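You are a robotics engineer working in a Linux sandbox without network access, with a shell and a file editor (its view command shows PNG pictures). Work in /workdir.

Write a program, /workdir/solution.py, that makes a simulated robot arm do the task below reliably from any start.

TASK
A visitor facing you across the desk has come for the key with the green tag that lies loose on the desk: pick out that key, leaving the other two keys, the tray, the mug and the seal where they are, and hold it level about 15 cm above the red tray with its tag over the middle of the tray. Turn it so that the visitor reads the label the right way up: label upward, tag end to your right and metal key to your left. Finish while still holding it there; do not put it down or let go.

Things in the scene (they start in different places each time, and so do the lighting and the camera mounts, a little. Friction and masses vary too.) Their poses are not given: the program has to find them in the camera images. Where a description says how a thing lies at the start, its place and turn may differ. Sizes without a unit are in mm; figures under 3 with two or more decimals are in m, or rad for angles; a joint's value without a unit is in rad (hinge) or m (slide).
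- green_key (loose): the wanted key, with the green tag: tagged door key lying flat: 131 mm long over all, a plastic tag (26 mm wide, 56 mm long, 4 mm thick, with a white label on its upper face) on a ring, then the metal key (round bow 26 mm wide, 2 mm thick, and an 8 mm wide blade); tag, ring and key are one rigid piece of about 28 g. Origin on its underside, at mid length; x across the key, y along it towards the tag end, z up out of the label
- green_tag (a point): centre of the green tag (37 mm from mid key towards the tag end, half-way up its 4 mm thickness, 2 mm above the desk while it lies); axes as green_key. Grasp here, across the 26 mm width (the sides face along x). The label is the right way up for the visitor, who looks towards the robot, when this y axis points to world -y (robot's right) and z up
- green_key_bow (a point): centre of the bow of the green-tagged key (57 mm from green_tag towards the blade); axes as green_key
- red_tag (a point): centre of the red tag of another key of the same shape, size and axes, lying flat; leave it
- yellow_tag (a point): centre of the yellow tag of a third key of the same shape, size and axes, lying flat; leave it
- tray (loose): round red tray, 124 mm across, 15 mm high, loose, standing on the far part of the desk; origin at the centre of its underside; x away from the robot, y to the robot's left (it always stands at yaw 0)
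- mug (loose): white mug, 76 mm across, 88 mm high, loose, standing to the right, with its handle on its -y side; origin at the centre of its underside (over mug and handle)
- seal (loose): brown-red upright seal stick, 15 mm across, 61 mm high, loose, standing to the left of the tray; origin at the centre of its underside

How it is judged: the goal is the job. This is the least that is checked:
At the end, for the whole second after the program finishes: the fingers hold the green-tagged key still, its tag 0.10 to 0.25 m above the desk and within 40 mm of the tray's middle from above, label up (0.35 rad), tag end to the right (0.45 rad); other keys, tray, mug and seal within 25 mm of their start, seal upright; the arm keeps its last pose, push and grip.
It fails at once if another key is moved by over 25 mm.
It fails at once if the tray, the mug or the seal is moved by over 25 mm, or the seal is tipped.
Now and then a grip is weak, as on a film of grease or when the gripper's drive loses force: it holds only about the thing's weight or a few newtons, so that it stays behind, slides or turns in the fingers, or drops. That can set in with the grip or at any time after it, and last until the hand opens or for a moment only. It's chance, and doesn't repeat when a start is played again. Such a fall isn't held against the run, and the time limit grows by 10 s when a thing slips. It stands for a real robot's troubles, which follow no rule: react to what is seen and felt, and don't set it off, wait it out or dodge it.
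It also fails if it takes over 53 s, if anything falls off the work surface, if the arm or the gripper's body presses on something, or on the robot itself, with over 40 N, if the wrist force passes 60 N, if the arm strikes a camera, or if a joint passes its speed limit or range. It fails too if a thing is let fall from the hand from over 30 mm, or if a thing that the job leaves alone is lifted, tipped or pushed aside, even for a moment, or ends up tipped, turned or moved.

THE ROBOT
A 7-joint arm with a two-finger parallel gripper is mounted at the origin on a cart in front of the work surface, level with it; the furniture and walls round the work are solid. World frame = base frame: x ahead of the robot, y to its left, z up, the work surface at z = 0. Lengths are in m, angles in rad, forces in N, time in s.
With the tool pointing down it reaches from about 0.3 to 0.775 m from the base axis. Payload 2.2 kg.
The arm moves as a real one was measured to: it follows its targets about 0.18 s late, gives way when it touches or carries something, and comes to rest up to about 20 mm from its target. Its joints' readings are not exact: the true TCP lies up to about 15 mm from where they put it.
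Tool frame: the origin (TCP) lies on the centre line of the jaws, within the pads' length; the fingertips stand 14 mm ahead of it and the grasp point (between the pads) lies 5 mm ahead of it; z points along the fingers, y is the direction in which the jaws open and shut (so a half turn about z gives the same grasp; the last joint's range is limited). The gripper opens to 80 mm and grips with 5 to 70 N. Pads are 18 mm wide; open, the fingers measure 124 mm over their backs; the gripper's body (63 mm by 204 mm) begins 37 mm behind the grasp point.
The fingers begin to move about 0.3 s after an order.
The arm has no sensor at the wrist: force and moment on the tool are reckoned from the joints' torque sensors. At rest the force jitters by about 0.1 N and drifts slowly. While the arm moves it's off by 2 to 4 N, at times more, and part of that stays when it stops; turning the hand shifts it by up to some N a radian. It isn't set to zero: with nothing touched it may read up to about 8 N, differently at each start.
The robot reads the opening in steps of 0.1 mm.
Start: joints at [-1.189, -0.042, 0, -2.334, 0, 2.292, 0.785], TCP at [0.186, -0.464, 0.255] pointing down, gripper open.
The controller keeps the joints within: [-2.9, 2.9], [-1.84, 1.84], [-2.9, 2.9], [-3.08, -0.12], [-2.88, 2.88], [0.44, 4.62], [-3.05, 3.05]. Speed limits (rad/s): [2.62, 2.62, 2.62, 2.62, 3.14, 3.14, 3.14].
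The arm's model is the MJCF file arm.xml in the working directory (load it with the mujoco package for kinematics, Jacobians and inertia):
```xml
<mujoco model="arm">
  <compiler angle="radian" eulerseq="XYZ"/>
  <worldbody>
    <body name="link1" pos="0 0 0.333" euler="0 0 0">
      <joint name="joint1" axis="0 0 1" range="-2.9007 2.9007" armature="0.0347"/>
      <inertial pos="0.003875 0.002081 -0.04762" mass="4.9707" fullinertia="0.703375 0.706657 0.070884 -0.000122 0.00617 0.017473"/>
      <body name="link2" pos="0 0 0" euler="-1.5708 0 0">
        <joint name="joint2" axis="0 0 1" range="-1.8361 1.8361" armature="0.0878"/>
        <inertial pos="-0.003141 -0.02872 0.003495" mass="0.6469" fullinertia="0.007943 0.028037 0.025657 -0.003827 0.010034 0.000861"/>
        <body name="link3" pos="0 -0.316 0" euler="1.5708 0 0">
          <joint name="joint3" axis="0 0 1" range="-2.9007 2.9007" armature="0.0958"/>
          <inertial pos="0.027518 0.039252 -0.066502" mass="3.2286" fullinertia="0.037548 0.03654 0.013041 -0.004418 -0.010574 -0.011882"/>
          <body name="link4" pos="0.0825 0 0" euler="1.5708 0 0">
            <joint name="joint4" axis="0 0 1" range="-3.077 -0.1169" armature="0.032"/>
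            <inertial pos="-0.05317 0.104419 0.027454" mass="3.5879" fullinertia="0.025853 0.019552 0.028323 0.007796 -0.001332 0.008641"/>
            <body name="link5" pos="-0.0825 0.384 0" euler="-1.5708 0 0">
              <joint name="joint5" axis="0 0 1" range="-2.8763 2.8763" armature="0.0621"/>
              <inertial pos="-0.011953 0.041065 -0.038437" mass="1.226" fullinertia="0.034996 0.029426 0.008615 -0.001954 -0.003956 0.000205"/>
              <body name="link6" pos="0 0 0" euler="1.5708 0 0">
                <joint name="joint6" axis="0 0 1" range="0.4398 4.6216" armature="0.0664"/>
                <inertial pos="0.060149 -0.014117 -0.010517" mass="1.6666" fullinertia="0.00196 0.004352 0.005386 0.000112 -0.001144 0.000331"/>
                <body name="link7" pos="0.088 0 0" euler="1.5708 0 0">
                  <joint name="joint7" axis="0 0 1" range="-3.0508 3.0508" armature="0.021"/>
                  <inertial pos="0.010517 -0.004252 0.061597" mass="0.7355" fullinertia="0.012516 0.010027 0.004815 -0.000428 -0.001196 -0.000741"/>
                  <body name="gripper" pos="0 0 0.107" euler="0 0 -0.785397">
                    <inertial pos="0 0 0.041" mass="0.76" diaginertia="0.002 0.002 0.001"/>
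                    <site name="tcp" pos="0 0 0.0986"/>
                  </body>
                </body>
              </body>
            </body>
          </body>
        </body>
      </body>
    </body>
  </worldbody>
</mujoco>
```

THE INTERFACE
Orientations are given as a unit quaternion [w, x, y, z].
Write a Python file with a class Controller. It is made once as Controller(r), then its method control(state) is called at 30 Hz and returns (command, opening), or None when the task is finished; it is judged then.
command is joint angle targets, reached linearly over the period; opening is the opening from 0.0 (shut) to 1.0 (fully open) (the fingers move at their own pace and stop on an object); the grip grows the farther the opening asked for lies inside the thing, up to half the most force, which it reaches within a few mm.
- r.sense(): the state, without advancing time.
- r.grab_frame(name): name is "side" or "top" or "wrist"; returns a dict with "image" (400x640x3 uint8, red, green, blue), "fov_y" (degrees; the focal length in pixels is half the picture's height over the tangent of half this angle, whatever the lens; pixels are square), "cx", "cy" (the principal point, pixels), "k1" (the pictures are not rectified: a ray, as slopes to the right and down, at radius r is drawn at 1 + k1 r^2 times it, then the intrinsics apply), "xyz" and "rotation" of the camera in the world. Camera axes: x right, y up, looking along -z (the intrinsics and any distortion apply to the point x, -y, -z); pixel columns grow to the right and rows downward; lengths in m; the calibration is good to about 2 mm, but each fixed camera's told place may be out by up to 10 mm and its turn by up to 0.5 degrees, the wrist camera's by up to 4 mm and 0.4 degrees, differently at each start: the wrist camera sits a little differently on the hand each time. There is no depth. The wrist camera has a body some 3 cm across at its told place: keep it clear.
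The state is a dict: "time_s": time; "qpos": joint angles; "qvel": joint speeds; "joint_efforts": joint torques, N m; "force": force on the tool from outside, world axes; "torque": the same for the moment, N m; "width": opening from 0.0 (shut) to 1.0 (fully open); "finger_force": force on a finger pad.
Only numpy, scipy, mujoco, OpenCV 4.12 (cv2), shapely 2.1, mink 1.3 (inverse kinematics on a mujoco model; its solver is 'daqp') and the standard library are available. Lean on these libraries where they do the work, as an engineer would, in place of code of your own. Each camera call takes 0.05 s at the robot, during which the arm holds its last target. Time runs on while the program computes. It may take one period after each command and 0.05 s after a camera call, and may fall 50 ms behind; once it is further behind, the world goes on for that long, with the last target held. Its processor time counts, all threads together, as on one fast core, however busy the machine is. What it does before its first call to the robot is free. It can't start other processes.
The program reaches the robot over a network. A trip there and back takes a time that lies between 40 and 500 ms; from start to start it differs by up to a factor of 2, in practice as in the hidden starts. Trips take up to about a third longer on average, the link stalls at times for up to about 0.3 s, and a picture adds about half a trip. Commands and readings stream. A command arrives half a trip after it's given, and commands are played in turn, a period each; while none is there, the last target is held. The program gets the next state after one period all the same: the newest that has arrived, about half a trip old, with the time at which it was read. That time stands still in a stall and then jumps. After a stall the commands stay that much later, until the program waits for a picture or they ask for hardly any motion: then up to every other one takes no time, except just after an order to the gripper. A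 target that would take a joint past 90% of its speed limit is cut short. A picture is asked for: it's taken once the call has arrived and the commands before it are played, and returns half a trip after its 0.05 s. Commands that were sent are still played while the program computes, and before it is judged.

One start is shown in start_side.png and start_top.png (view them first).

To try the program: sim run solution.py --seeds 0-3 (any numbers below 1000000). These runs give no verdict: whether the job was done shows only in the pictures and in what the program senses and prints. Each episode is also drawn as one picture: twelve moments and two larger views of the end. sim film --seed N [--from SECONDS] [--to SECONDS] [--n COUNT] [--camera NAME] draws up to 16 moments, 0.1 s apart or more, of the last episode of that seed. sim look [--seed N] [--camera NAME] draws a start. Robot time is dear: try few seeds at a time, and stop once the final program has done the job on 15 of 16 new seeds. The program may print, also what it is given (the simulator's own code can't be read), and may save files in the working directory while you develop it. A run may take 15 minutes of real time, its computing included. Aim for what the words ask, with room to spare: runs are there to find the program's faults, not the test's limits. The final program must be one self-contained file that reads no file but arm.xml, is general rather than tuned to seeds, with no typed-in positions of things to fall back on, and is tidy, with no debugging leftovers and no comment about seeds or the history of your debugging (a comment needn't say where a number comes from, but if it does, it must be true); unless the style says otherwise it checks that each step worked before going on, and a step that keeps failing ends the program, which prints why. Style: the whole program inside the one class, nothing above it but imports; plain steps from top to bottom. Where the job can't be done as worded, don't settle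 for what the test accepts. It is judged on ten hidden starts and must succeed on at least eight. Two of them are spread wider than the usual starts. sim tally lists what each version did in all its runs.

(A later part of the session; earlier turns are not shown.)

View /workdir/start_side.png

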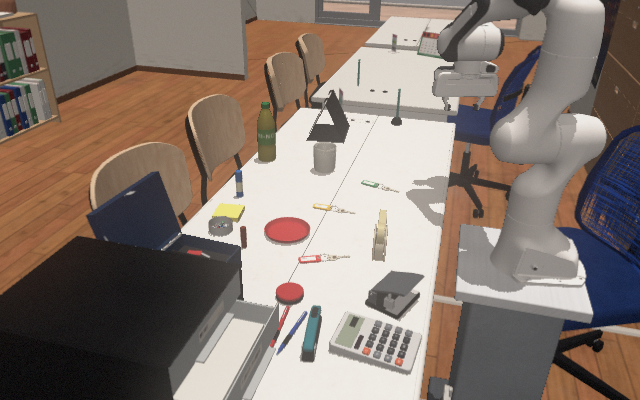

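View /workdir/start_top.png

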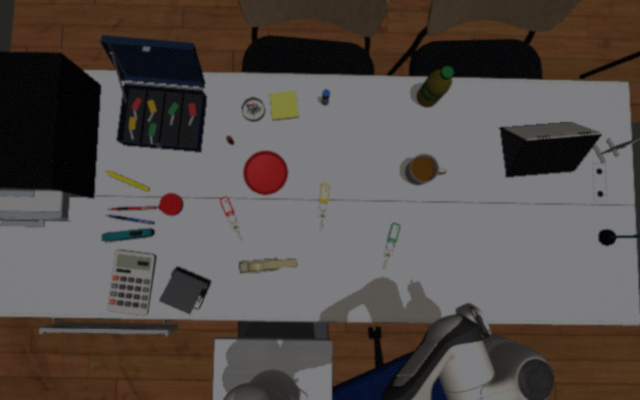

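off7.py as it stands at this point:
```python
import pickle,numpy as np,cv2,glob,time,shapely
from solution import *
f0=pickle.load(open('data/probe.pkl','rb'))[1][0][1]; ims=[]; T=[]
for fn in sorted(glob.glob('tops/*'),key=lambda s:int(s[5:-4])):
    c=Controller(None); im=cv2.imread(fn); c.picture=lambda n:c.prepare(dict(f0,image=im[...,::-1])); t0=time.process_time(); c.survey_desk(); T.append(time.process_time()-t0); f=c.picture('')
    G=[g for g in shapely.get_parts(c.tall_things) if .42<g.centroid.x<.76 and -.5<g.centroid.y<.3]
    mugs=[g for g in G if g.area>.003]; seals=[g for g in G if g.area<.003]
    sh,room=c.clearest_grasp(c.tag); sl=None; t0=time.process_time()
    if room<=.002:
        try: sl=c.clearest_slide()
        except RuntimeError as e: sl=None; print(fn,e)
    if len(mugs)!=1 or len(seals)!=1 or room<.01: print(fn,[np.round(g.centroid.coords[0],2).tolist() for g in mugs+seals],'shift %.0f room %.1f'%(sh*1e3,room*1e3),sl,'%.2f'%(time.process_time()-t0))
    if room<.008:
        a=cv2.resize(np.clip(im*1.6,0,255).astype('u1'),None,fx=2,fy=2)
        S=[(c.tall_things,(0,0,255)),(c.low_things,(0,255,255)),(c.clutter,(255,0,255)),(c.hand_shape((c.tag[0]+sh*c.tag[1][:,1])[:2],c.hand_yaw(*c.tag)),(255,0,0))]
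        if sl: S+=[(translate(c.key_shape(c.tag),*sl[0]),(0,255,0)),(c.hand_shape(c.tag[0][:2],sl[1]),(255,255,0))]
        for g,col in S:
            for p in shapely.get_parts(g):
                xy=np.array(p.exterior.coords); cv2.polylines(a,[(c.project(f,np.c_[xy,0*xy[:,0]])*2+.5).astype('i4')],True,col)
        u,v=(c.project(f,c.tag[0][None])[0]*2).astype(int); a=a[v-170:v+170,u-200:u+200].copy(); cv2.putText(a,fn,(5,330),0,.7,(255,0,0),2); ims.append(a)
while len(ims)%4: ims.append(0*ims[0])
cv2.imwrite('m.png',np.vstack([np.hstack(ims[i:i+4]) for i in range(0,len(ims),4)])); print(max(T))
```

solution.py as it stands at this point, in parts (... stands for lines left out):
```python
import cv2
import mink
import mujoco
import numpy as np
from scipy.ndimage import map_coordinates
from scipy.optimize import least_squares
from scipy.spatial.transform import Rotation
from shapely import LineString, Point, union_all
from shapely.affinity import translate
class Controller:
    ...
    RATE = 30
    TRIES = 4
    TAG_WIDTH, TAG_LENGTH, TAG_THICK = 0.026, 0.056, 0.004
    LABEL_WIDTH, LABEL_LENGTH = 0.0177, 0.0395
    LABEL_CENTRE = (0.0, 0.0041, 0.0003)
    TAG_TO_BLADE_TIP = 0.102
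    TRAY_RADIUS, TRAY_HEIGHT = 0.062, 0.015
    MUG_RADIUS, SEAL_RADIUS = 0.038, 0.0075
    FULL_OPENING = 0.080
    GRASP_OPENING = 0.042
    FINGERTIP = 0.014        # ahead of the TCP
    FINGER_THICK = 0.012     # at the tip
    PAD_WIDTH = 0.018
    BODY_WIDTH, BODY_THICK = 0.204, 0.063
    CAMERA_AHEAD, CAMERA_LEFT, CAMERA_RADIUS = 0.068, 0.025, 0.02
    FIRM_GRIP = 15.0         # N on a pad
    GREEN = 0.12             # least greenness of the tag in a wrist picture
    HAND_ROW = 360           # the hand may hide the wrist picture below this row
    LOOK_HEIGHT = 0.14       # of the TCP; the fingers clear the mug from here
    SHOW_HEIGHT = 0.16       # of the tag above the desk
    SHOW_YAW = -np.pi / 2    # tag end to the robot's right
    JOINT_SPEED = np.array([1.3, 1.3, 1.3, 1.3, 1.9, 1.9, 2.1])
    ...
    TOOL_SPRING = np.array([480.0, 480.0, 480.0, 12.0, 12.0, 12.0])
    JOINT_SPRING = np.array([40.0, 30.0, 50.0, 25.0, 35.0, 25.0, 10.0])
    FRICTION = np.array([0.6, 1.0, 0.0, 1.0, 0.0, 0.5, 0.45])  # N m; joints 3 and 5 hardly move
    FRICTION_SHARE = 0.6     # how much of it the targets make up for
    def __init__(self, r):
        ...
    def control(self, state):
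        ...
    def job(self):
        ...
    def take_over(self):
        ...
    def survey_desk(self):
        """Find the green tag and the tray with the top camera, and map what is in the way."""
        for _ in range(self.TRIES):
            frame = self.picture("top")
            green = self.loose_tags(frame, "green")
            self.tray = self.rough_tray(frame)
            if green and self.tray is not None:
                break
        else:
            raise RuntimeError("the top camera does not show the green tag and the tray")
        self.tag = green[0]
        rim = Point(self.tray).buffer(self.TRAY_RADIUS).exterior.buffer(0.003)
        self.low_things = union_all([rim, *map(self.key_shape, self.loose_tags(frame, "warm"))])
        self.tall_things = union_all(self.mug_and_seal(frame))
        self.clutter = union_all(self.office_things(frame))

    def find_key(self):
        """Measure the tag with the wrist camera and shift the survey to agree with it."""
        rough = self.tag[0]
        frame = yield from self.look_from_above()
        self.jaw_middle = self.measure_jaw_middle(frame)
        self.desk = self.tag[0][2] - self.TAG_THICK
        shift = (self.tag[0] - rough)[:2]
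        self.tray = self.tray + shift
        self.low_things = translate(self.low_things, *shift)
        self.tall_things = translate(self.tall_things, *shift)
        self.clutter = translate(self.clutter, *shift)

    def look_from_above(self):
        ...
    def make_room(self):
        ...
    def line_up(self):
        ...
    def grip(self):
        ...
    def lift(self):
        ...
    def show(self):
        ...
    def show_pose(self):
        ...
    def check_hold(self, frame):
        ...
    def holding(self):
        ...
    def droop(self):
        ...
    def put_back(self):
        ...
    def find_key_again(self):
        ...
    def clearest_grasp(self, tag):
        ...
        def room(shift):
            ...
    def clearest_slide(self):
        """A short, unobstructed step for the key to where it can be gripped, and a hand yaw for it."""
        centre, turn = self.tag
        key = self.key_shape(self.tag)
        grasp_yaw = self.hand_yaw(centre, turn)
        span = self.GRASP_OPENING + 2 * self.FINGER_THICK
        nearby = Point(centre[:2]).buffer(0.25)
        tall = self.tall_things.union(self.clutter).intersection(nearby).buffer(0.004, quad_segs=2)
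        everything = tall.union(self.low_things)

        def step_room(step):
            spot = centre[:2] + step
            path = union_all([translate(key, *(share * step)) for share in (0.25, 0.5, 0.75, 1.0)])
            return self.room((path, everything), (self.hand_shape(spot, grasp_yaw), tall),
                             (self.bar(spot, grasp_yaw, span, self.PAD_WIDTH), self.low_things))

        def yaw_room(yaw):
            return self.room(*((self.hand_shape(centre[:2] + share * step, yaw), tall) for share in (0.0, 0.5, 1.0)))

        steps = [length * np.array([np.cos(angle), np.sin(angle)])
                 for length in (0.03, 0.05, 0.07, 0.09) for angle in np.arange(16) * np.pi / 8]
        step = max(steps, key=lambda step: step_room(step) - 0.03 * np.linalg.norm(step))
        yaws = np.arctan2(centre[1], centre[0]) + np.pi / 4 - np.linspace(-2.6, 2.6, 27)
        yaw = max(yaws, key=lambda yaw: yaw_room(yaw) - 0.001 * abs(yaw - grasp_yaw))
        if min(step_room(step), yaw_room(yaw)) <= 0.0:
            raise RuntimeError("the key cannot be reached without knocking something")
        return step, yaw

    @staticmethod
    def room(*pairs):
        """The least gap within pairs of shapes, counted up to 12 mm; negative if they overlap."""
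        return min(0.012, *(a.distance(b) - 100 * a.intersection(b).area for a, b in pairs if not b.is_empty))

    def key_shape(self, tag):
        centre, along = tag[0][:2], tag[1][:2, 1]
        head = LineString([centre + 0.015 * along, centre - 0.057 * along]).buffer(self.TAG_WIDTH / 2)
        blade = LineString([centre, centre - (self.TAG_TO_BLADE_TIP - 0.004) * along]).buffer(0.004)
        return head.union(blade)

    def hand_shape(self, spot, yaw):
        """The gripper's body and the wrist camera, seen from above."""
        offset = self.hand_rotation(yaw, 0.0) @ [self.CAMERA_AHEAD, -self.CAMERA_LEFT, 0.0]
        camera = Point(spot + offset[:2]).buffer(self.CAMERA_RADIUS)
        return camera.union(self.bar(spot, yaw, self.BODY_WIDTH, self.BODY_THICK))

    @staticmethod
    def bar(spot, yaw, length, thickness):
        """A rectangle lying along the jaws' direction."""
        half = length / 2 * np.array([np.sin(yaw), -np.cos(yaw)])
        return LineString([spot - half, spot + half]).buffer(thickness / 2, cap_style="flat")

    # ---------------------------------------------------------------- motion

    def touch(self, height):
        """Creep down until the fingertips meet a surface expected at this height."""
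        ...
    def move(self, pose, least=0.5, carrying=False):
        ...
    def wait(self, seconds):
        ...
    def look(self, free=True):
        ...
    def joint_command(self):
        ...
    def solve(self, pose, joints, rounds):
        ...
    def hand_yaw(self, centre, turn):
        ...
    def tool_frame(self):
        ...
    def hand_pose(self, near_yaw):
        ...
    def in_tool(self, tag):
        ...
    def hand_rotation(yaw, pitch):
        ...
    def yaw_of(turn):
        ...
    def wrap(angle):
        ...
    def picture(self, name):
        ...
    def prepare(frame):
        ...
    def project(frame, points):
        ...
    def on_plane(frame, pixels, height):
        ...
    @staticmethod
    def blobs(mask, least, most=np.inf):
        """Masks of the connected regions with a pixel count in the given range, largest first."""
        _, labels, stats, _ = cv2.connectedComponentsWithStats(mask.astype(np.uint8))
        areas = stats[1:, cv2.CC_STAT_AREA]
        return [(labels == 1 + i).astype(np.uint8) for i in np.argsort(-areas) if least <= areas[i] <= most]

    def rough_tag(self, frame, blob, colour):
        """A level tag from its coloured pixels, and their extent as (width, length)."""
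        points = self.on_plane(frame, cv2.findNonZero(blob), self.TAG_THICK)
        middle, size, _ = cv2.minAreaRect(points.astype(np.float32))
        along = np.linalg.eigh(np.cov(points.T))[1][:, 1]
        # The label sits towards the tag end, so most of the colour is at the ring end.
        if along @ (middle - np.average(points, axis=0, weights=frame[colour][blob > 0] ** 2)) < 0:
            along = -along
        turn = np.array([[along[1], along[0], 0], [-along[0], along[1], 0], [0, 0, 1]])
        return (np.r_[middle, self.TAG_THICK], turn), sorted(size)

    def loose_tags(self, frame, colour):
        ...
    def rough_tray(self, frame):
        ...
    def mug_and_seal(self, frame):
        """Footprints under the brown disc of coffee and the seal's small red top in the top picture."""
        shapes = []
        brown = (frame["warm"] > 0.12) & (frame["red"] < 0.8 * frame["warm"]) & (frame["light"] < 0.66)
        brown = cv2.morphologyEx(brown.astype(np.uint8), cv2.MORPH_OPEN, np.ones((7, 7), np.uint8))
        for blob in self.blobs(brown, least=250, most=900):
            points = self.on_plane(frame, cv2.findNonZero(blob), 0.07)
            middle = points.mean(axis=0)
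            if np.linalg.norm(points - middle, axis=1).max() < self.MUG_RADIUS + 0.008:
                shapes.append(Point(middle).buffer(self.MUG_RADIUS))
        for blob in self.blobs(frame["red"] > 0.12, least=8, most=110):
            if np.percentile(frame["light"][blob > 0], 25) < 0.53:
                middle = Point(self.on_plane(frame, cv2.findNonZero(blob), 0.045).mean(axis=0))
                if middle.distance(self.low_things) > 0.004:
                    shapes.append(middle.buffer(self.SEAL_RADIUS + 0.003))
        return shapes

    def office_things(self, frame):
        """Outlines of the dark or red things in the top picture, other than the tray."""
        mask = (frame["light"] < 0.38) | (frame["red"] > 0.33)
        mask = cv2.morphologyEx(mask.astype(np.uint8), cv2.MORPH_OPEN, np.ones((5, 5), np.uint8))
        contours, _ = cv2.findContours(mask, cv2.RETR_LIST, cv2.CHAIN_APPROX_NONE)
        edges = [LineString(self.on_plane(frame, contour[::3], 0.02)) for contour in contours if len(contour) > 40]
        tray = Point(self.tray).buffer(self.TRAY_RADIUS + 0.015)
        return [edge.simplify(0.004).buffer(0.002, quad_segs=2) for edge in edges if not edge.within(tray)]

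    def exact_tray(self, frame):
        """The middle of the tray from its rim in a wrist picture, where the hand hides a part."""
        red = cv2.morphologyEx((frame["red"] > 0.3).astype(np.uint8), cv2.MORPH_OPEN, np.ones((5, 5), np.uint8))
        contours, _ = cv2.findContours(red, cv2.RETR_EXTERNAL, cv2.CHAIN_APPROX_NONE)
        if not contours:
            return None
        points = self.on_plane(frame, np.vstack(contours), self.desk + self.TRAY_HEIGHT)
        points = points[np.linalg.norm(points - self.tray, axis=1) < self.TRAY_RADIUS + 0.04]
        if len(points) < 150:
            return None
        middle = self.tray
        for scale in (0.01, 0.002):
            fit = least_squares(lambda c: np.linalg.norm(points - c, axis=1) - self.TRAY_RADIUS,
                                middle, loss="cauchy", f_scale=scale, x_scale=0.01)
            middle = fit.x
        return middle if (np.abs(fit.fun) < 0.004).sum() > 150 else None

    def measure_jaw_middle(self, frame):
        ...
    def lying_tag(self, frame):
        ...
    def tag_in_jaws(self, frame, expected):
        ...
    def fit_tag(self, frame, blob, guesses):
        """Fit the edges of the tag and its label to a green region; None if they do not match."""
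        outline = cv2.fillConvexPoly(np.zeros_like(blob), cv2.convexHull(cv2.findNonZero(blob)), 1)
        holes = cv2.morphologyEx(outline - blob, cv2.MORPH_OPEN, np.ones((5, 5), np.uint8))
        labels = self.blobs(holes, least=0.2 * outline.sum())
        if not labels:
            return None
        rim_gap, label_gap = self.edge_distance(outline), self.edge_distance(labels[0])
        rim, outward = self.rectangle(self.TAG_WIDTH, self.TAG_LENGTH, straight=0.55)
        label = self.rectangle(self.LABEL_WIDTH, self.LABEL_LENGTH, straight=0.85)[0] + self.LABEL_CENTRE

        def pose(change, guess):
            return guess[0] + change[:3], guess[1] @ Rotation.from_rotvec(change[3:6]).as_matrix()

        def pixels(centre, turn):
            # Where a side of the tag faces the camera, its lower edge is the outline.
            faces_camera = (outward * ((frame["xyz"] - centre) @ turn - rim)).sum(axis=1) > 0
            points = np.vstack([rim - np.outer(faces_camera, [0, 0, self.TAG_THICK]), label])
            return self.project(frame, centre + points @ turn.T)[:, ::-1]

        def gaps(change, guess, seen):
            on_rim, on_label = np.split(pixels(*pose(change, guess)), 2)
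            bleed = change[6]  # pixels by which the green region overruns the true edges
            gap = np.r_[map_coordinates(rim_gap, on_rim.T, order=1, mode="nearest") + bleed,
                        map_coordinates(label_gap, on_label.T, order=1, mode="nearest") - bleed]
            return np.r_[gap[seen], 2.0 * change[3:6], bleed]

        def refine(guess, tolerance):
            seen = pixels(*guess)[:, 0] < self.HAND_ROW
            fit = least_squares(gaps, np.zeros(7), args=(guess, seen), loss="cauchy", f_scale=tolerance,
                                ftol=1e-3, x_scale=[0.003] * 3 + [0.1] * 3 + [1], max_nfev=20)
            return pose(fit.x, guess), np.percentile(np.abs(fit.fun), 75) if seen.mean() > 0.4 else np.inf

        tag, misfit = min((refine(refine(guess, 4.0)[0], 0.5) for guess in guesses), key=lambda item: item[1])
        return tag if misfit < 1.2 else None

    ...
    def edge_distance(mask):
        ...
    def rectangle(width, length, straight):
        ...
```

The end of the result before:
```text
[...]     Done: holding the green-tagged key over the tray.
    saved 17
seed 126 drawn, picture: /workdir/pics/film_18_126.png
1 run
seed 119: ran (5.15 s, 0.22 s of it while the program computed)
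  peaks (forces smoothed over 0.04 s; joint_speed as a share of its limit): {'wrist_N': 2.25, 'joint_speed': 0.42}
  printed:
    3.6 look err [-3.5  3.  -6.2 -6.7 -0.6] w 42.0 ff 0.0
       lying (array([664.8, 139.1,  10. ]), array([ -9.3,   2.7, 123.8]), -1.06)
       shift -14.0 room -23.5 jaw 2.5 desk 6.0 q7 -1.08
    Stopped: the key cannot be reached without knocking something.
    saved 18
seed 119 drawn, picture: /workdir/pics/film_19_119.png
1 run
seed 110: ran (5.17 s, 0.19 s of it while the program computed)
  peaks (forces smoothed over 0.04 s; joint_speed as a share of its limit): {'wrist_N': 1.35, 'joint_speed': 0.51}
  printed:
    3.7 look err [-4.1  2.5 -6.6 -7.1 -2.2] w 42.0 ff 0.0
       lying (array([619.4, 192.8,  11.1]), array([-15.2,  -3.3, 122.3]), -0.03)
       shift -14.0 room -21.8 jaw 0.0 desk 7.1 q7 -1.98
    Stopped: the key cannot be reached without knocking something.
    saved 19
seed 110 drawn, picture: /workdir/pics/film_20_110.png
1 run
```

```bash
cd /workdir; python - <<'E'
s=open('solution.py').read()
def rep(a,b):
    global s
    assert s.count(a)==1,a
    s=s.replace(a,b)
def between(a,b,new):
    global s
    i=s.index(a); j=s.index(b,i); s=s[:i]+new+s[j:]
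between('        brown = (frame["warm"]','        for blob in self.blobs(frame["red"] > 0.12','''        for level in (0.12, 0.27):
            brown = (frame["warm"] > level) & (frame["red"] < 0.8 * frame["warm"]) & (frame["light"] < 0.66)
            for blob in self.blobs(self.without_specks(brown, 7), least=250, most=900):
                points = self.on_plane(frame, cv2.findNonZero(blob), 0.07)
                middle = points.mean(axis=0)
                if np.linalg.norm(points - middle, axis=1).max() < self.MUG_RADIUS + 0.008:
                    shapes.append(Point(middle).buffer(self.MUG_RADIUS))
''')
between("    def office_things","    def exact_tray",'''    def outlines(self, frame, mask):
        """The outlines of a mask's regions, as shapes on the desk."""
        contours, _ = cv2.findContours(self.without_specks(mask, 5), cv2.RETR_LIST, cv2.CHAIN_APPROX_NONE)
        edges = [LineString(self.on_plane(frame, contour[::3], 0.02)) for contour in contours if len(contour) > 40]
        return [edge.simplify(0.002).buffer(0.001, quad_segs=2) for edge in edges]

''')
rep('''        self.low_things = union_all([rim, *map(self.key_shape, self.loose_tags(frame, "warm"))])
        self.tall_things = union_all(self.mug_and_seal(frame))
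        self.clutter = union_all(self.office_things(frame))
''','''        other_keys = map(self.key_shape, self.loose_tags(frame, "warm"))
        self.low_things = union_all([rim, *other_keys, *self.outlines(frame, frame["red"] > 0.33)])
        self.tall_things = union_all(self.mug_and_seal(frame))
        self.dark_things = union_all(self.outlines(frame, (frame["light"] < 0.38) & (frame["red"] < 0.2)))
''')
rep("self.clutter = translate(self.clutter, *shift)","self.dark_things = translate(self.dark_things, *shift)")
between("        nearby = Point","        steps = [length",'''        boxes = self.dark_things.intersection(Point(centre[:2]).buffer(0.25))
        everything = union_all([self.low_things, self.tall_things, boxes])

        def hand_room(spot, yaw):
            body = self.bar(spot, yaw, self.BODY_WIDTH, self.BODY_THICK)
            return self.room((self.hand_shape(spot, yaw).buffer(0.004), self.tall_things), (body, boxes))

        def step_room(step):
            spot = centre[:2] + step
            path = union_all([translate(key, *(share * step)) for share in (0.25, 0.5, 0.75, 1.0)])
            fingers = self.bar(spot, grasp_yaw, span, self.PAD_WIDTH)
            return min(hand_room(spot, grasp_yaw), self.room((path, everything), (fingers, self.low_things)))

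        def yaw_room(yaw):
            return min(hand_room(centre[:2] + share * step, yaw) for share in (0.0, 0.5, 1.0))

''')
rep("np.arange(16) * np.pi / 8","np.arange(24) * np.pi / 12")
rep('''    def rough_tag(self''','''    @staticmethod
    def without_specks(mask, size):
        return cv2.morphologyEx(mask.astype(np.uint8), cv2.MORPH_OPEN, np.ones((size, size), np.uint8))

    def rough_tag(self''')
rep('''cv2.morphologyEx((frame["red"] > 0.3).astype(np.uint8), cv2.MORPH_OPEN, np.ones((5, 5), np.uint8))''','''self.without_specks(frame["red"] > 0.3, 5)''')
rep('''        holes = cv2.morphologyEx(outline - blob, cv2.MORPH_OPEN, np.ones((5, 5), np.uint8))
        labels = self.blobs(holes, least''','''        labels = self.blobs(self.without_specks(outline > blob, 5), least''')
open('solution.py','w').write(s)
E
sed -i 's/c.clutter/c.dark_things/; s/len(seals)!=1/len(seals)<1/' off7.py; python off7.py
```

View /workdir/m.png

```text
tops/4.png [[0.63, -0.39], [0.57, 0.28]] shift -14 room 7.8 None 0.00
tops/51.png [[0.55, -0.41], [0.69, 0.18]] shift -14 room 5.8 None 0.00
tops/58.png [[0.62, -0.4], [0.65, 0.17]] shift -14 room 6.4 None 0.00
tops/64.png [[0.57, -0.4], [0.64, 0.11]] shift -14 room 7.3 None 0.00
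tops/80.png [[0.57, -0.41], [0.6, 0.16]] shift -14 room -35.6 (array([3.061617e-18, 5.000000e-02]), np.float64(-0.36850415734396)) 0.08
tops/109.png [[0.54, -0.46], [0.62, 0.13]] shift 0 room -0.2 (array([-3.0000000e-02,  3.6739404e-18]), np.float64(1.8491593359655027)) 0.11
tops/110.png [[0.56, -0.41], [0.6, 0.28]] shift -14 room -32.9 (array([-0.04829629,  0.01294095]), np.float64(3.714412242653338)) 0.11
tops/119.png [[0.54, -0.38], [0.58, 0.13]] shift -14 room -22.7 (array([ 0.06363961, -0.06363961]), np.float64(0.6482199359294727)) 0.14
tops/122.png [[0.58, -0.37], [0.65, 0.15]] shift 10 room 2.2 None 0.00
tops/126.png [[0.59, -0.37], [0.63, 0.19]] shift 10 room -147.4 (array([0.06761481, 0.01811733]), np.float64(1.7157439692406682)) 0.10
0.08483334599999992
```

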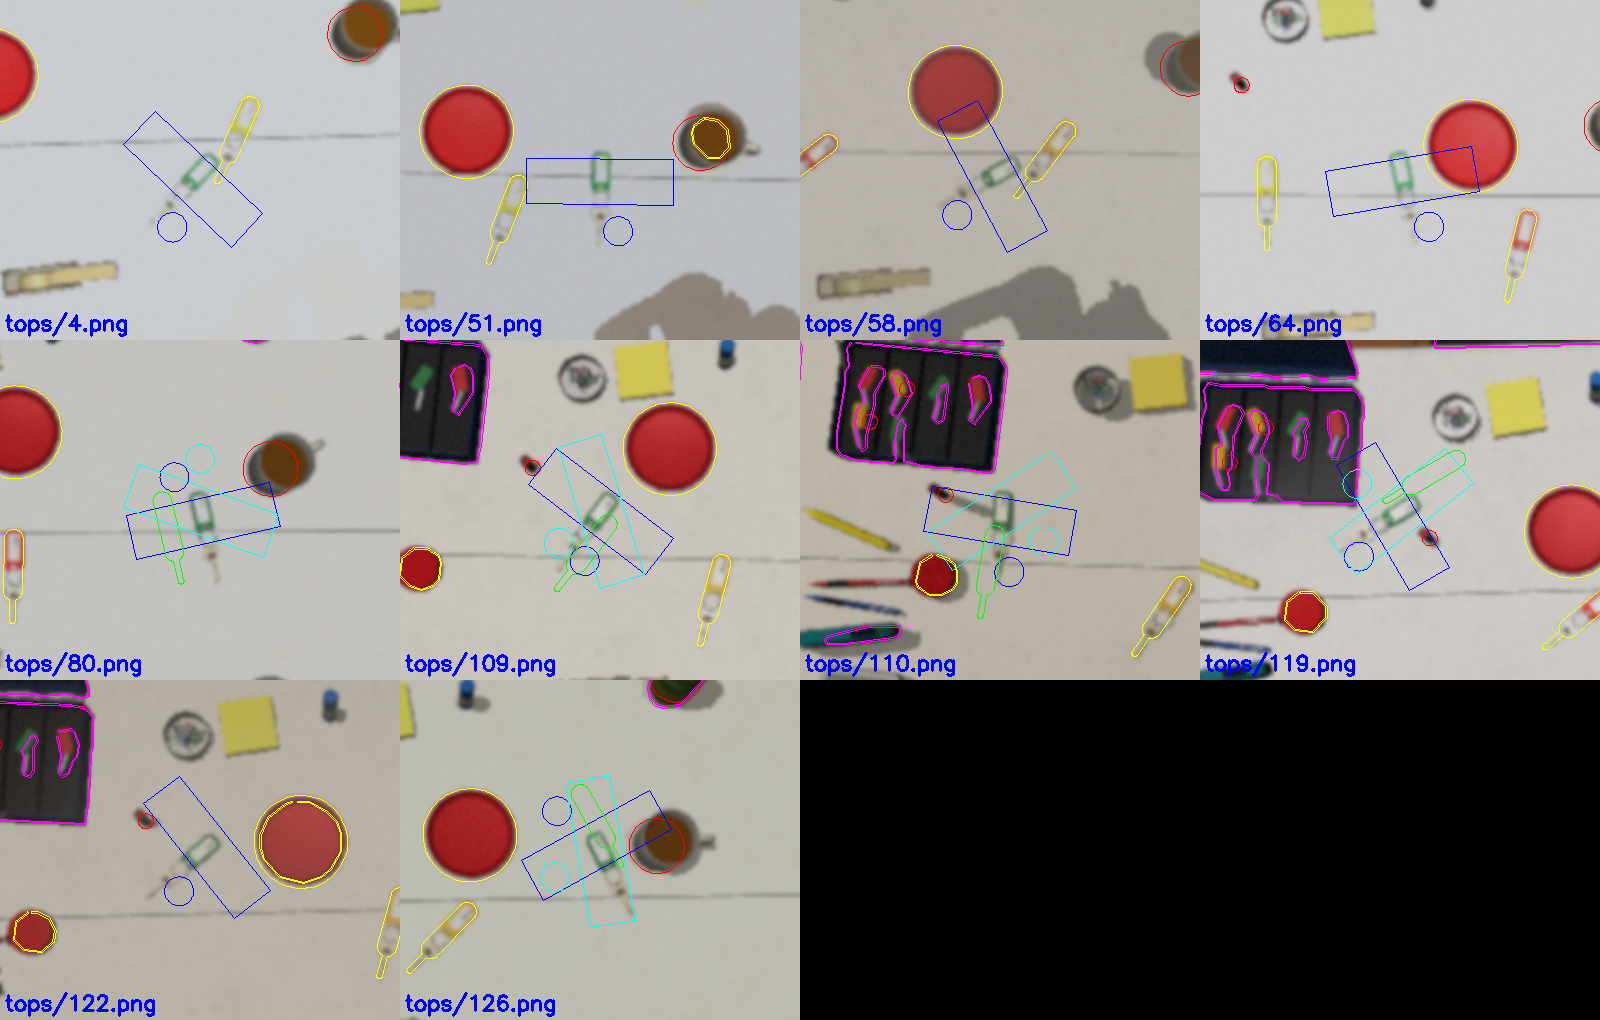

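```bash
cd /workdir; cat solution.py devtail.py > dev.py; for s in 119 110; do sim run dev.py --seeds $s; done
```

```text
seed 119: ran (26.52 s, 0.54 s of it while the program computed)
  peaks (forces smoothed over 0.04 s; joint_speed as a share of its limit): {'wrist_N': 4.44, 'joint_speed': 0.62}
  printed:
    3.6 look err [-3.5  3.  -6.2 -6.7 -0.7] w 42.0 ff 0.0
       lying (array([664.9, 139.1,   9.8]), array([ -9.3,   2.7, 124. ]), -1.06)
       shift -14.0 room -23.8 jaw 2.5 desk 5.8 q7 -1.08
    6.1 look err [-1.7 -1.4 -0.9 16.2  6.7] w 0.4 ff 0.0
    7.6 look err [ 1.4 -0.7  1.   1.4  0.4] w 0.4 ff 0.0
    14.8 look err [  0.6   0.1   0.3 -16.9  -0.9] w 42.0 ff 0.0
       lying (array([731.4,  78.4,  10.1]), array([ 21.2,   0.9, 130.2]), -1.05)
       shift 0.0 room 12.0 jaw 2.5 desk 5.8 q7 -1.22
       shift 0.0 room 12.0 jaw 2.5 desk 5.8 q7 -1.22
    16.6 look err [-1.   0.1 -3.1  5.  -4.2] w 42.0 ff 0.0
       lying (array([728.8,  81.4,  13.3]), array([ 3.2,  0.5, 35.7]), -1.05)
    19.6 look err [-1.7 -0.2 10.7  0.  -1.3] w 42.0 ff 1.9
       jaws (array([3.5, 1.6, 8.7]), 'droop 0.022 roll 0.009 yaw -0.004')
    21.9 look err [4.5 1.5 1.7 1.4 4.7] w 25.1 ff 35.0
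       jaws (array([ 4.1, -1.8,  7.9]), 'droop 0.029 roll 0.027 yaw -0.007')
    25.0 look err [-0.1 -4.8 -0.5  9.2 -0.1] w 25.1 ff 35.0
       jaws (array([ 3.7, -1.9,  8.8]), 'droop 0.035 roll 0.021 yaw -0.003')
       tray [ 628.5 -101.6] [ 623.6 -105.3]
    Done: holding the green-tagged key over the tray.
    saved 20
seed 119 drawn, picture: /workdir/pics/film_21_119.png
1 run
seed 110: ran (28.02 s, 0.64 s of it while the program computed)
  peaks (forces smoothed over 0.04 s; joint_speed as a share of its limit): {'wrist_N': 6.42, 'joint_speed': 0.53}
  printed:
    3.7 look err [-4.1  2.5 -6.6 -7.1 -2.2] w 42.0 ff 0.0
       lying (array([619.4, 192.8,  11.2]), array([-15.2,  -3.3, 122.2]), -0.03)
       shift -14.0 room -21.6 jaw 0.0 desk 7.2 q7 -1.98
    5.7 look err [-2.2 -3.  -0.3 -0.5 -8.7] w 0.4 ff 0.0
    7.2 look err [1.8 0.2 0.2 2.4 0.3] w 0.4 ff 0.0
    13.1 look err [ 0.1  1.9  0.7 14.6  7.2] w 42.0 ff 0.0
       lying (array([586.5, 219.1,  13.2]), array([ 10.6,  -0.5, 127.5]), 0.02)
       shift -4.0 room 12.0 jaw 0.0 desk 7.2 q7 -1.98
       shift -4.0 room 12.0 jaw 0.0 desk 7.2 q7 -1.98
    14.7 look err [  0.6  -1.4  -2.3 -17.8  -6.2] w 42.0 ff 0.0
       lying (array([585.1, 221.1,  11.7]), array([-2.3,  3.6, 41.3]), 0.01)
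    16.1 look err [ 1.1  0.9  3.8 -1.2 -0.2] w 42.0 ff 0.0
       lying (array([585.2, 221.3,  11.7]), array([-3. , -0.7, 37.8]), 0.01)
    19.1 look err [-3.6 -1.4  6.8  0.  -3.6] w 42.0 ff 2.2
       jaws (array([-5.7,  0.7,  6.4]), 'droop 0.098 roll -0.072 yaw -0.020')
    21.3 look err [ 2.8  0.2 -2.3  0.2  9.8] w 25.2 ff 34.8
       jaws (array([-4.7, -0.1,  8.4]), 'droop -0.020 roll 0.020 yaw -0.014')
    25.1 look err [-3.6 -1.2  0.1 17.3  2. ] w 25.2 ff 34.8
       jaws (array([-4.6, -0.3,  8.7]), 'droop -0.009 roll 0.027 yaw -0.020')
       tray [ 626.1 -205.7] [ 618.6 -214.2]
    26.5 look err [ 1.8  1.7 -0.1  2.9  2. ] w 25.2 ff 34.8
       jaws (array([-4.5, -0.3,  8.4]), 'droop -0.008 roll 0.013 yaw -0.023')
       tray [ 618.6 -214.2] [ 618.6 -214.2]
    Done: holding the green-tagged key over the tray.
    saved 21
seed 110 drawn, picture: /workdir/pics/film_22_110.png
1 run
```

View /workdir/pics/film_21_119.png

View /workdir/pics/film_22_110.png

```bash
cd /workdir; sed -n 1,300p solution.py
```

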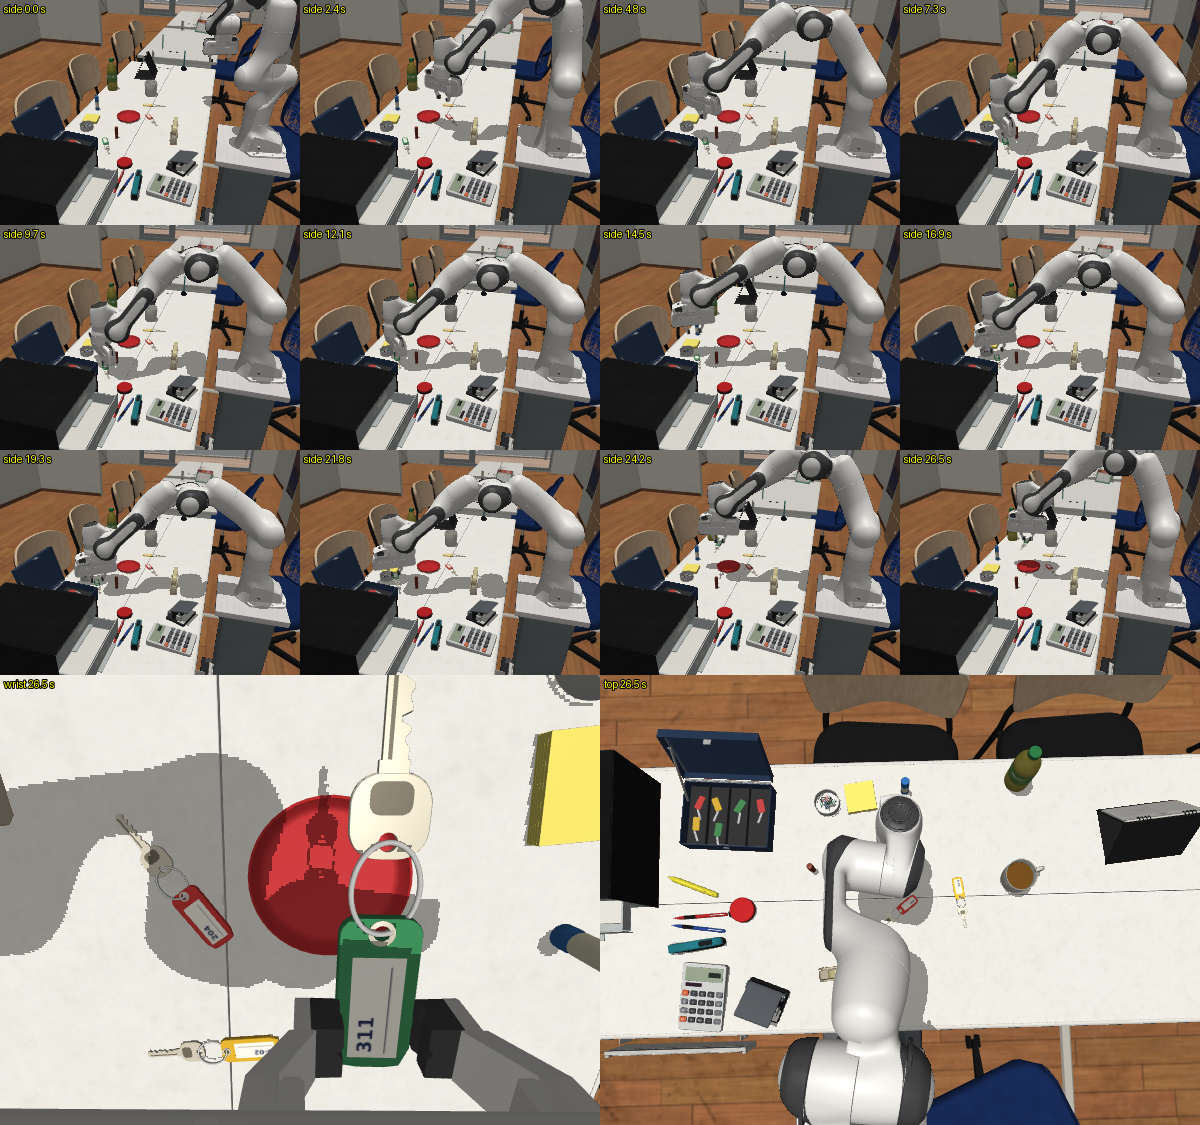

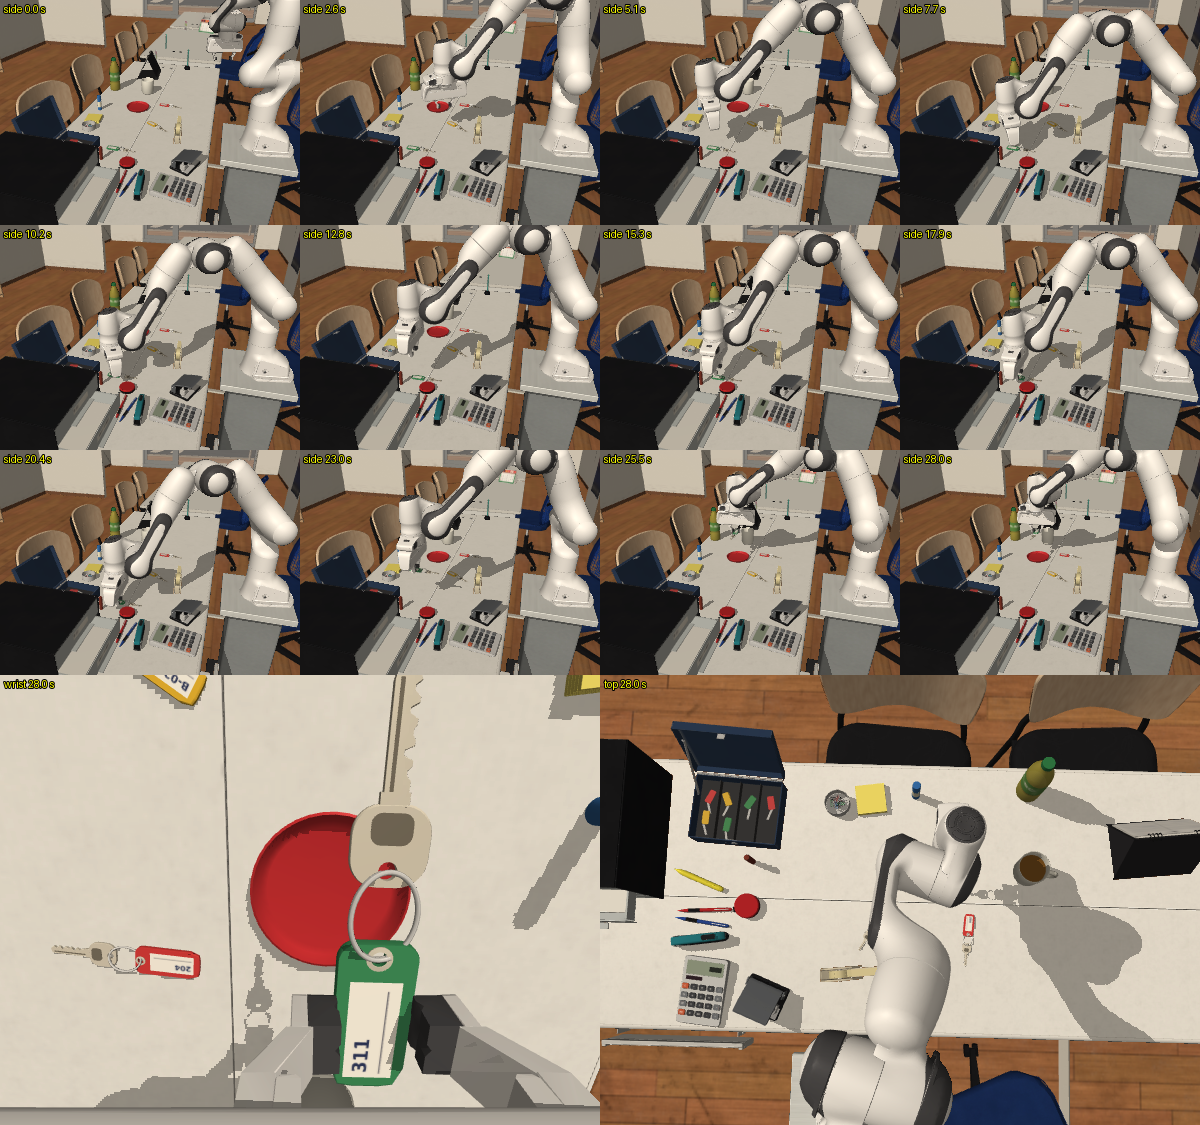

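```text
import cv2
import mink
import mujoco
import numpy as np
from scipy.ndimage import map_coordinates
from scipy.optimize import least_squares
from scipy.spatial.transform import Rotation
from shapely import LineString, Point, union_all
from shapely.affinity import translate


class Controller:
    """Picks the green-tagged key off the desk and shows it to the visitor over the tray.

    The steps are generators that yield once per control period. A step that can be tried
    again returns what went wrong, or None. A hand pose is [x, y, z, yaw, pitch] of the TCP.
    A tag is (centre of its upper face, rotation matrix of the key).
    """

    RATE = 30
    TRIES = 4

    TAG_WIDTH, TAG_LENGTH, TAG_THICK = 0.026, 0.056, 0.004
    LABEL_WIDTH, LABEL_LENGTH = 0.0177, 0.0395
    LABEL_CENTRE = (0.0, 0.0041, 0.0003)
    TAG_TO_BLADE_TIP = 0.102
    TRAY_RADIUS, TRAY_HEIGHT = 0.062, 0.015
    MUG_RADIUS, SEAL_RADIUS = 0.038, 0.0075

    FULL_OPENING = 0.080
    GRASP_OPENING = 0.042
    FINGERTIP = 0.014        # ahead of the TCP
    FINGER_THICK = 0.012     # at the tip
    PAD_WIDTH = 0.018
    BODY_WIDTH, BODY_THICK = 0.204, 0.063
    CAMERA_AHEAD, CAMERA_LEFT, CAMERA_RADIUS = 0.068, 0.025, 0.02
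    FIRM_GRIP = 15.0         # N on a pad
    GREEN = 0.12             # least greenness of the tag in a wrist picture
    HAND_ROW = 360           # the hand may hide the wrist picture below this row

    LOOK_HEIGHT = 0.14       # of the TCP; the fingers clear the mug from here
    SHOW_HEIGHT = 0.16       # of the tag above the desk
    SHOW_YAW = -np.pi / 2    # tag end to the robot's right

    JOINT_SPEED = np.array([1.3, 1.3, 1.3, 1.3, 1.9, 1.9, 2.1])
    # The arm follows its targets as if on springs at the tool and at the joints, against friction.
    TOOL_SPRING = np.array([480.0, 480.0, 480.0, 12.0, 12.0, 12.0])
    JOINT_SPRING = np.array([40.0, 30.0, 50.0, 25.0, 35.0, 25.0, 10.0])
    FRICTION = np.array([0.6, 1.0, 0.0, 1.0, 0.0, 0.5, 0.45])  # N m; joints 3 and 5 hardly move
    FRICTION_SHARE = 0.6     # how much of it the targets make up for

    def __init__(self, r):
        self.robot = r
        self.model = mujoco.MjModel.from_xml_path("arm.xml")
        self.arm = mink.Configuration(self.model)
        self.hand_task = mink.FrameTask("tcp", "site", position_cost=1.0, orientation_cost=1.0)
        self.elbow_task = mink.PostureTask(self.model, cost=[0, 0, 1, 0, 0, 0, 0])
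        self.elbow_task.set_target(np.zeros(7))
        self.limits = [mink.ConfigurationLimit(self.model, min_distance_from_limits=0.04)]
        self.steps = self.job()

    def control(self, state):
        self.state = state
        try:
            next(self.steps)
        except StopIteration:
            return None
        except RuntimeError as reason:
            print(f"Stopped: {reason}.")
            return None
        return self.joint_command(), self.opening / self.FULL_OPENING

    # ---------------------------------------------------------------- the job

    def job(self):
        self.take_over()
        self.survey_desk()
        yield from self.find_key()
        for tries_left in reversed(range(self.TRIES)):
            trouble = yield from self.make_room()
            if not trouble:
                trouble = yield from self.line_up()
            if not trouble:
                trouble = yield from self.grip()
            if not trouble:
                trouble = yield from self.lift()
            if not trouble:
                trouble = yield from self.show()
            if not trouble:
                print("Done: holding the green-tagged key over the tray.")
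                return
            print(f"At {self.state['time_s']:.1f} s: {trouble}.")
            yield from self.put_back()
            if tries_left:
                yield from self.find_key_again()
        raise RuntimeError(f"no success in {self.TRIES} tries, the last because {trouble}")

    def take_over(self):
        """Start from where the arm stands."""
        self.joints = np.array(self.state["qpos"])
        self.heading = np.zeros(7)
        self.lead = np.zeros(7)
        self.trim = np.zeros(5)
        self.goal = self.hand_pose(near_yaw=0.0)
        self.park = self.goal.copy()
        self.opening = self.GRASP_OPENING
        self.jaw_middle = 0.0

    def survey_desk(self):
        """Find the green tag and the tray with the top camera, and map what is in the way."""
        for _ in range(self.TRIES):
            frame = self.picture("top")
            green = self.loose_tags(frame, "green")
            self.tray = self.rough_tray(frame)
            if green and self.tray is not None:
                break
        else:
            raise RuntimeError("the top camera does not show the green tag and the tray")
        self.tag = green[0]
        rim = Point(self.tray).buffer(self.TRAY_RADIUS).exterior.buffer(0.003)
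        other_keys = map(self.key_shape, self.loose_tags(frame, "warm"))
        self.low_things = union_all([rim, *other_keys, *self.outlines(frame, frame["red"] > 0.33)])
        self.tall_things = union_all(self.mug_and_seal(frame))
        self.dark_things = union_all(self.outlines(frame, (frame["light"] < 0.38) & (frame["red"] < 0.2)))

    def find_key(self):
        """Measure the tag with the wrist camera and shift the survey to agree with it."""
        rough = self.tag[0]
        frame = yield from self.look_from_above()
        self.jaw_middle = self.measure_jaw_middle(frame)
        self.desk = self.tag[0][2] - self.TAG_THICK
        shift = (self.tag[0] - rough)[:2]
        self.tray = self.tray + shift
        self.low_things = translate(self.low_things, *shift)
        self.tall_things = translate(self.tall_things, *shift)
        self.dark_things = translate(self.dark_things, *shift)

    def look_from_above(self):
        """Go over the roughly known tag and measure it; returns the picture used."""
        centre = self.tag[0]
        yaw = self.hand_yaw(*self.tag)
        ahead = np.array([np.cos(yaw), np.sin(yaw)])
        for setback in (0.02, 0.05, -0.01):
            yield from self.move([*(centre[:2] - setback * ahead), self.LOOK_HEIGHT, yaw, 0.0])
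            frame = yield from self.look()
            tag = self.lying_tag(frame)
            if tag:
                self.tag = tag
                return frame
        raise RuntimeError("the wrist camera shows no green tag lying label up")

    def make_room(self):
        """If the hand would hit something at the tag, slide the key clear with a fingertip on it."""
        if self.clearest_grasp(self.tag)[1] > 0.002:
            return None
        step, yaw = self.clearest_slide()
        centre = self.tag[0]
        self.opening = 0.0
        yield from self.move([*centre[:2], self.LOOK_HEIGHT, yaw, 0.0])
        for height in (0.085, 0.020):
            yield from self.move([*centre[:2], centre[2] + self.FINGERTIP + height, yaw, 0.0])
            yield from self.look()
        touched = yield from self.touch(centre[2])
        if touched:
            yield from self.move(self.goal + [*step, 0.0, 0.0, 0.0], least=np.linalg.norm(step) / 0.04)
            yield from self.wait(0.3)
            self.tag = centre + [*step, 0.0], self.tag[1]
        yield from self.move([*self.goal[:2], self.LOOK_HEIGHT, yaw, 0.0])
        self.opening = self.GRASP_OPENING
        yield from self.look_from_above()
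        return None if self.clearest_grasp(self.tag)[1] > 0.002 else "there is no room to grip the tag"

    def line_up(self):
        """Bring the open fingers to just above the tag, one on either side of it."""
        yaw = self.hand_yaw(*self.tag)
        if abs(yaw - self.goal[3]) > 0.5:
            yield from self.move([*self.tag[0][:2], self.LOOK_HEIGHT, yaw, 0.0])
        shift, _ = self.clearest_grasp(self.tag)
        for height in (0.028, 0.020, 0.017, 0.015, 0.013):
            centre, turn = self.tag
            yaw += self.wrap(2 * (self.yaw_of(turn) - yaw)) / 2
            jaw_axis = self.hand_rotation(yaw, 0.0)[:, 1]
            spot = centre + shift * turn[:, 1] - self.jaw_middle * jaw_axis
            yield from self.move([*spot[:2], spot[2] + self.FINGERTIP + height, yaw, 0.0])
            tag = self.lying_tag((yield from self.look()))
            if not tag:
                return "the tag went out of sight on the way down"
            self.tag = tag
            centre, turn = self.in_tool(tag)
            along, across, _ = centre + shift * turn[:, 1]
            if abs(along) < 0.004 and abs(across) < 0.0025 and abs(turn[1, 1]) < 0.08:
                return None
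        return "the fingers could not be lined up with the tag"

    def grip(self):
        """Lower the fingertips until they touch beside the tag, and close them."""
        if not (yield from self.touch(self.tag[0][2] - self.TAG_THICK)):
            return "the fingertips found nothing to touch"
        tag = self.tag_in_jaws((yield from self.look(free=False)), self.in_tool(self.tag))
        if not tag or abs(tag[0][1]) > 0.009 or tag[0][2] > self.FINGERTIP + 0.003:
            return "the fingers did not come down beside the tag"
        self.held = tag
        self.site = self.hand_pose(near_yaw=self.goal[3]) + [0.0, 0.0, 0.001, 0.0, 0.0]

        self.opening = 0.0
        for tick in range(2 * self.RATE):
            yield
            if tick > 0.7 * self.RATE and self.holding() and self.state["finger_force"] > self.FIRM_GRIP:
                return None
        return "the fingers did not close firmly on the tag"

    def lift(self):
        """Raise the key clear of what lies on the desk and check that it came along."""
        yield from self.move([*self.goal[:2], self.goal[2] + 0.045, *self.goal[3:]])
        return self.check_hold((yield from self.look()))

    def show(self):
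        """Carry the key over the tray and settle it there, level and turned to the visitor."""
        yield from self.move([*self.goal[:2], self.show_pose()[2], *self.goal[3:]], carrying=True)
        for _ in range(self.TRIES):
            yield from self.move(self.show_pose(), carrying=True)
            frame = yield from self.look()
            trouble = self.check_hold(frame)
            if trouble:
                return trouble
            tray = self.exact_tray(frame)
            if tray is None:
                raise RuntimeError("the wrist camera does not show the tray under the key")
            self.tray = tray
            miss = self.show_pose() - self.goal
            if np.linalg.norm(miss[:3]) < 0.008 and np.abs(miss[3:]).max() < 0.07:
                return None
        raise RuntimeError("the arm does not settle over the middle of the tray")

    def show_pose(self):
        """The hand pose that puts the tag, as it sits in the jaws, where the visitor needs it."""
        centre, turn = self.held
        facing = np.sign(turn[0, 1])
        yaw = (self.SHOW_YAW if facing > 0 else self.SHOW_YAW + np.pi) + np.arctan(turn[1, 1] / turn[0, 1])
        pitch = -facing * self.droop() if abs(self.droop()) > 0.1 else 0.0
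        spot = np.r_[self.tray, self.desk + self.SHOW_HEIGHT]
        centre = centre + [0.0, self.jaw_middle, 0.0]
        return np.r_[spot - self.hand_rotation(yaw, pitch) @ centre, yaw, pitch]

    def check_hold(self, frame):
        """Measure how the tag sits in the jaws; returns what is wrong with the hold, if anything."""
        if not self.holding():
            return "the key is not in the fingers"
        self.held = self.tag_in_jaws(frame, self.held)
        if not self.held:
            return "the key has swung down in the fingers"
        centre, turn = self.held
        if abs(self.droop()) > 0.3 or abs(turn[2, 0]) > 0.2 or abs(centre[0]) > 0.022:
            return "the key has turned or slid in the fingers"
        if self.state["finger_force"] < self.FIRM_GRIP:
            return "the grip is weak"
        return None

    def holding(self):
        return abs(self.state["width"] * self.FULL_OPENING - self.TAG_WIDTH) < 0.004

    def droop(self):
        """How far the metal key hangs down from square with the fingers, rad."""
        turn = self.held[1]
        return np.arctan2(-turn[2, 1], -turn[2, 2])

    # ---------------------------------------------------------------- after a mishap

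    def put_back(self):
        """Lay the key, if it is still held, where it was picked up; open and rise."""
        if self.opening == 0.0 and self.holding():
            site = self.site
            if np.linalg.norm((site - self.goal)[:3]) > 0.07:
                # Swing the tag down about the blade's tip so that the key ends label up.
                droop = np.clip(self.droop() + 0.2, 0.4, 1.5) if self.held else 1.5
                along = self.tag[1][:, 1]
                angles = np.linspace(droop, 0.0, 6)[:, None]
                arc = self.TAG_TO_BLADE_TIP * ((np.cos(angles) - 1) * along + np.sin(angles) * [0, 0, 1])
                path = site + np.pad(arc, ((0, 0), (0, 2)))
                yield from self.move([*path[0, :2], self.desk + self.SHOW_HEIGHT + 0.03, *site[3:]], carrying=True)
                for pose in path:
                    yield from self.move(pose, least=0.3, carrying=True)
            else:
                yield from self.move(site, least=0.8)
            yield from self.wait(0.4)
        self.opening = self.GRASP_OPENING
        yield from self.wait(0.7)
        yield from self.move([*self.goal[:2], max(self.goal[2], self.LOOK_HEIGHT), self.goal[3], 0.0])

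    def find_key_again(self):
        """Look for the key under the hand, or else step aside and ask the top camera."""
        tag = self.lying_tag((yield from self.look()))
        if tag:
            self.tag = tag
            if np.linalg.norm(tag[0][:2] - self.goal[:2]) < 0.06:
                return
        else:
            yield from self.move(self.park)
            yield from self.wait(0.3)
            green = self.loose_tags(self.picture("top"), "green")
```

```bash
cd /workdir; python - <<'E'
s=open('solution.py').read()
def rep(a,b):
    global s
    assert s.count(a)==1,a
    s=s.replace(a,b)
rep("        pitch = -facing * self.droop() if abs(self.droop()) > 0.1 else 0.0\n","        # A droop too small to be told from measuring error is left alone.\n        pitch = -facing * (self.droop() - np.clip(self.droop(), -0.07, 0.07))\n")
rep("        step = max(steps,","        steps = [step for step in steps if np.linalg.norm(centre[:2] + step) < self.REACH]\n        step = max(steps,")
rep("    LOOK_HEIGHT =","    REACH = 0.75\n    LOOK_HEIGHT =")
rep("step = max(steps, key=lambda step: step_room(step) - 0.03 * np.linalg.norm(step))","step = max(steps, key=lambda step: step_room(step) - 0.03 * np.linalg.norm(step), default=np.zeros(2))")
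rep('''            site = self.site
            if np.linalg.norm((site - self.goal)''','''            if np.linalg.norm((self.site - self.goal)''')
rep("path = site + np.pad","path = self.site + np.pad")
rep('''                yield from self.move([*path[0, :2], self.desk + self.SHOW_HEIGHT + 0.03, *site[3:]], carrying=True)
                for pose in path:''','''                above = [*path[0, :2], self.desk + self.SHOW_HEIGHT + 0.03, *self.site[3:]]
                for pose in (above, *path):''')
rep("self.move(site, least","self.move(self.site, least")
open('solution.py','w').write(s)
E
sim run solution.py --seeds 1000-1007
```

```text
seed 1000: ran (15.94 s, 0.38 s of it while the program computed)
  peaks (forces smoothed over 0.04 s; joint_speed as a share of its limit): {'wrist_N': 4.71, 'joint_speed': 0.64}
  printed:
    Done: holding the green-tagged key over the tray.
seed 1001: ran (16.81 s, 0.33 s of it while the program computed)
  peaks (forces smoothed over 0.04 s; joint_speed as a share of its limit): {'wrist_N': 6.56, 'joint_speed': 0.43}
  printed:
    Done: holding the green-tagged key over the tray.
seed 1002: ran (16.29 s, 0.37 s of it while the program computed)
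  peaks (forces smoothed over 0.04 s; joint_speed as a share of its limit): {'wrist_N': 5.15, 'joint_speed': 0.47}
  printed:
    Done: holding the green-tagged key over the tray.
seed 1003: ran (17.52 s, 0.39 s of it while the program computed)
  peaks (forces smoothed over 0.04 s; joint_speed as a share of its limit): {'wrist_N': 8.07, 'joint_speed': 0.65}
  printed:
    Done: holding the green-tagged key over the tray.
seed 1004: ran (29.46 s, 0.44 s of it while the program computed)
  peaks (forces smoothed over 0.04 s; joint_speed as a share of its limit): {'wrist_N': 9.86, 'joint_speed': 0.65}
  printed:
    Done: holding the green-tagged key over the tray.
seed 1005: ran (18.66 s, 0.36 s of it while the program computed)
  peaks (forces smoothed over 0.04 s; joint_speed as a share of its limit): {'wrist_N': 6.42, 'joint_speed': 0.62}
  printed:
    Done: holding the green-tagged key over the tray.
seed 1006: ran (15.61 s, 0.41 s of it while the program computed)
  peaks (forces smoothed over 0.04 s; joint_speed as a share of its limit): {'wrist_N': 5.56, 'joint_speed': 0.62}
  printed:
    Done: holding the green-tagged key over the tray.
seed 1007: ran (19.35 s, 0.42 s of it while the program computed)
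  peaks (forces smoothed over 0.04 s; joint_speed as a share of its limit): {'wrist_N': 16.22, 'joint_speed': 0.65}
  printed:
    Done: holding the green-tagged key over the tray.
seed 1000 drawn, picture: /workdir/pics/film_30_1000.png
seed 1001 drawn, picture: /workdir/pics/film_30_1001.png
seed 1002 drawn, picture: /workdir/pics/film_30_1002.png
seed 1003 drawn, picture: /workdir/pics/film_30_1003.png
seed 1004 drawn, picture: /workdir/pics/film_30_1004.png
seed 1005 drawn, picture: /workdir/pics/film_30_1005.png
seed 1006 drawn, picture: /workdir/pics/film_30_1006.png
seed 1007 drawn, picture: /workdir/pics/film_30_1007.png
8 run
```

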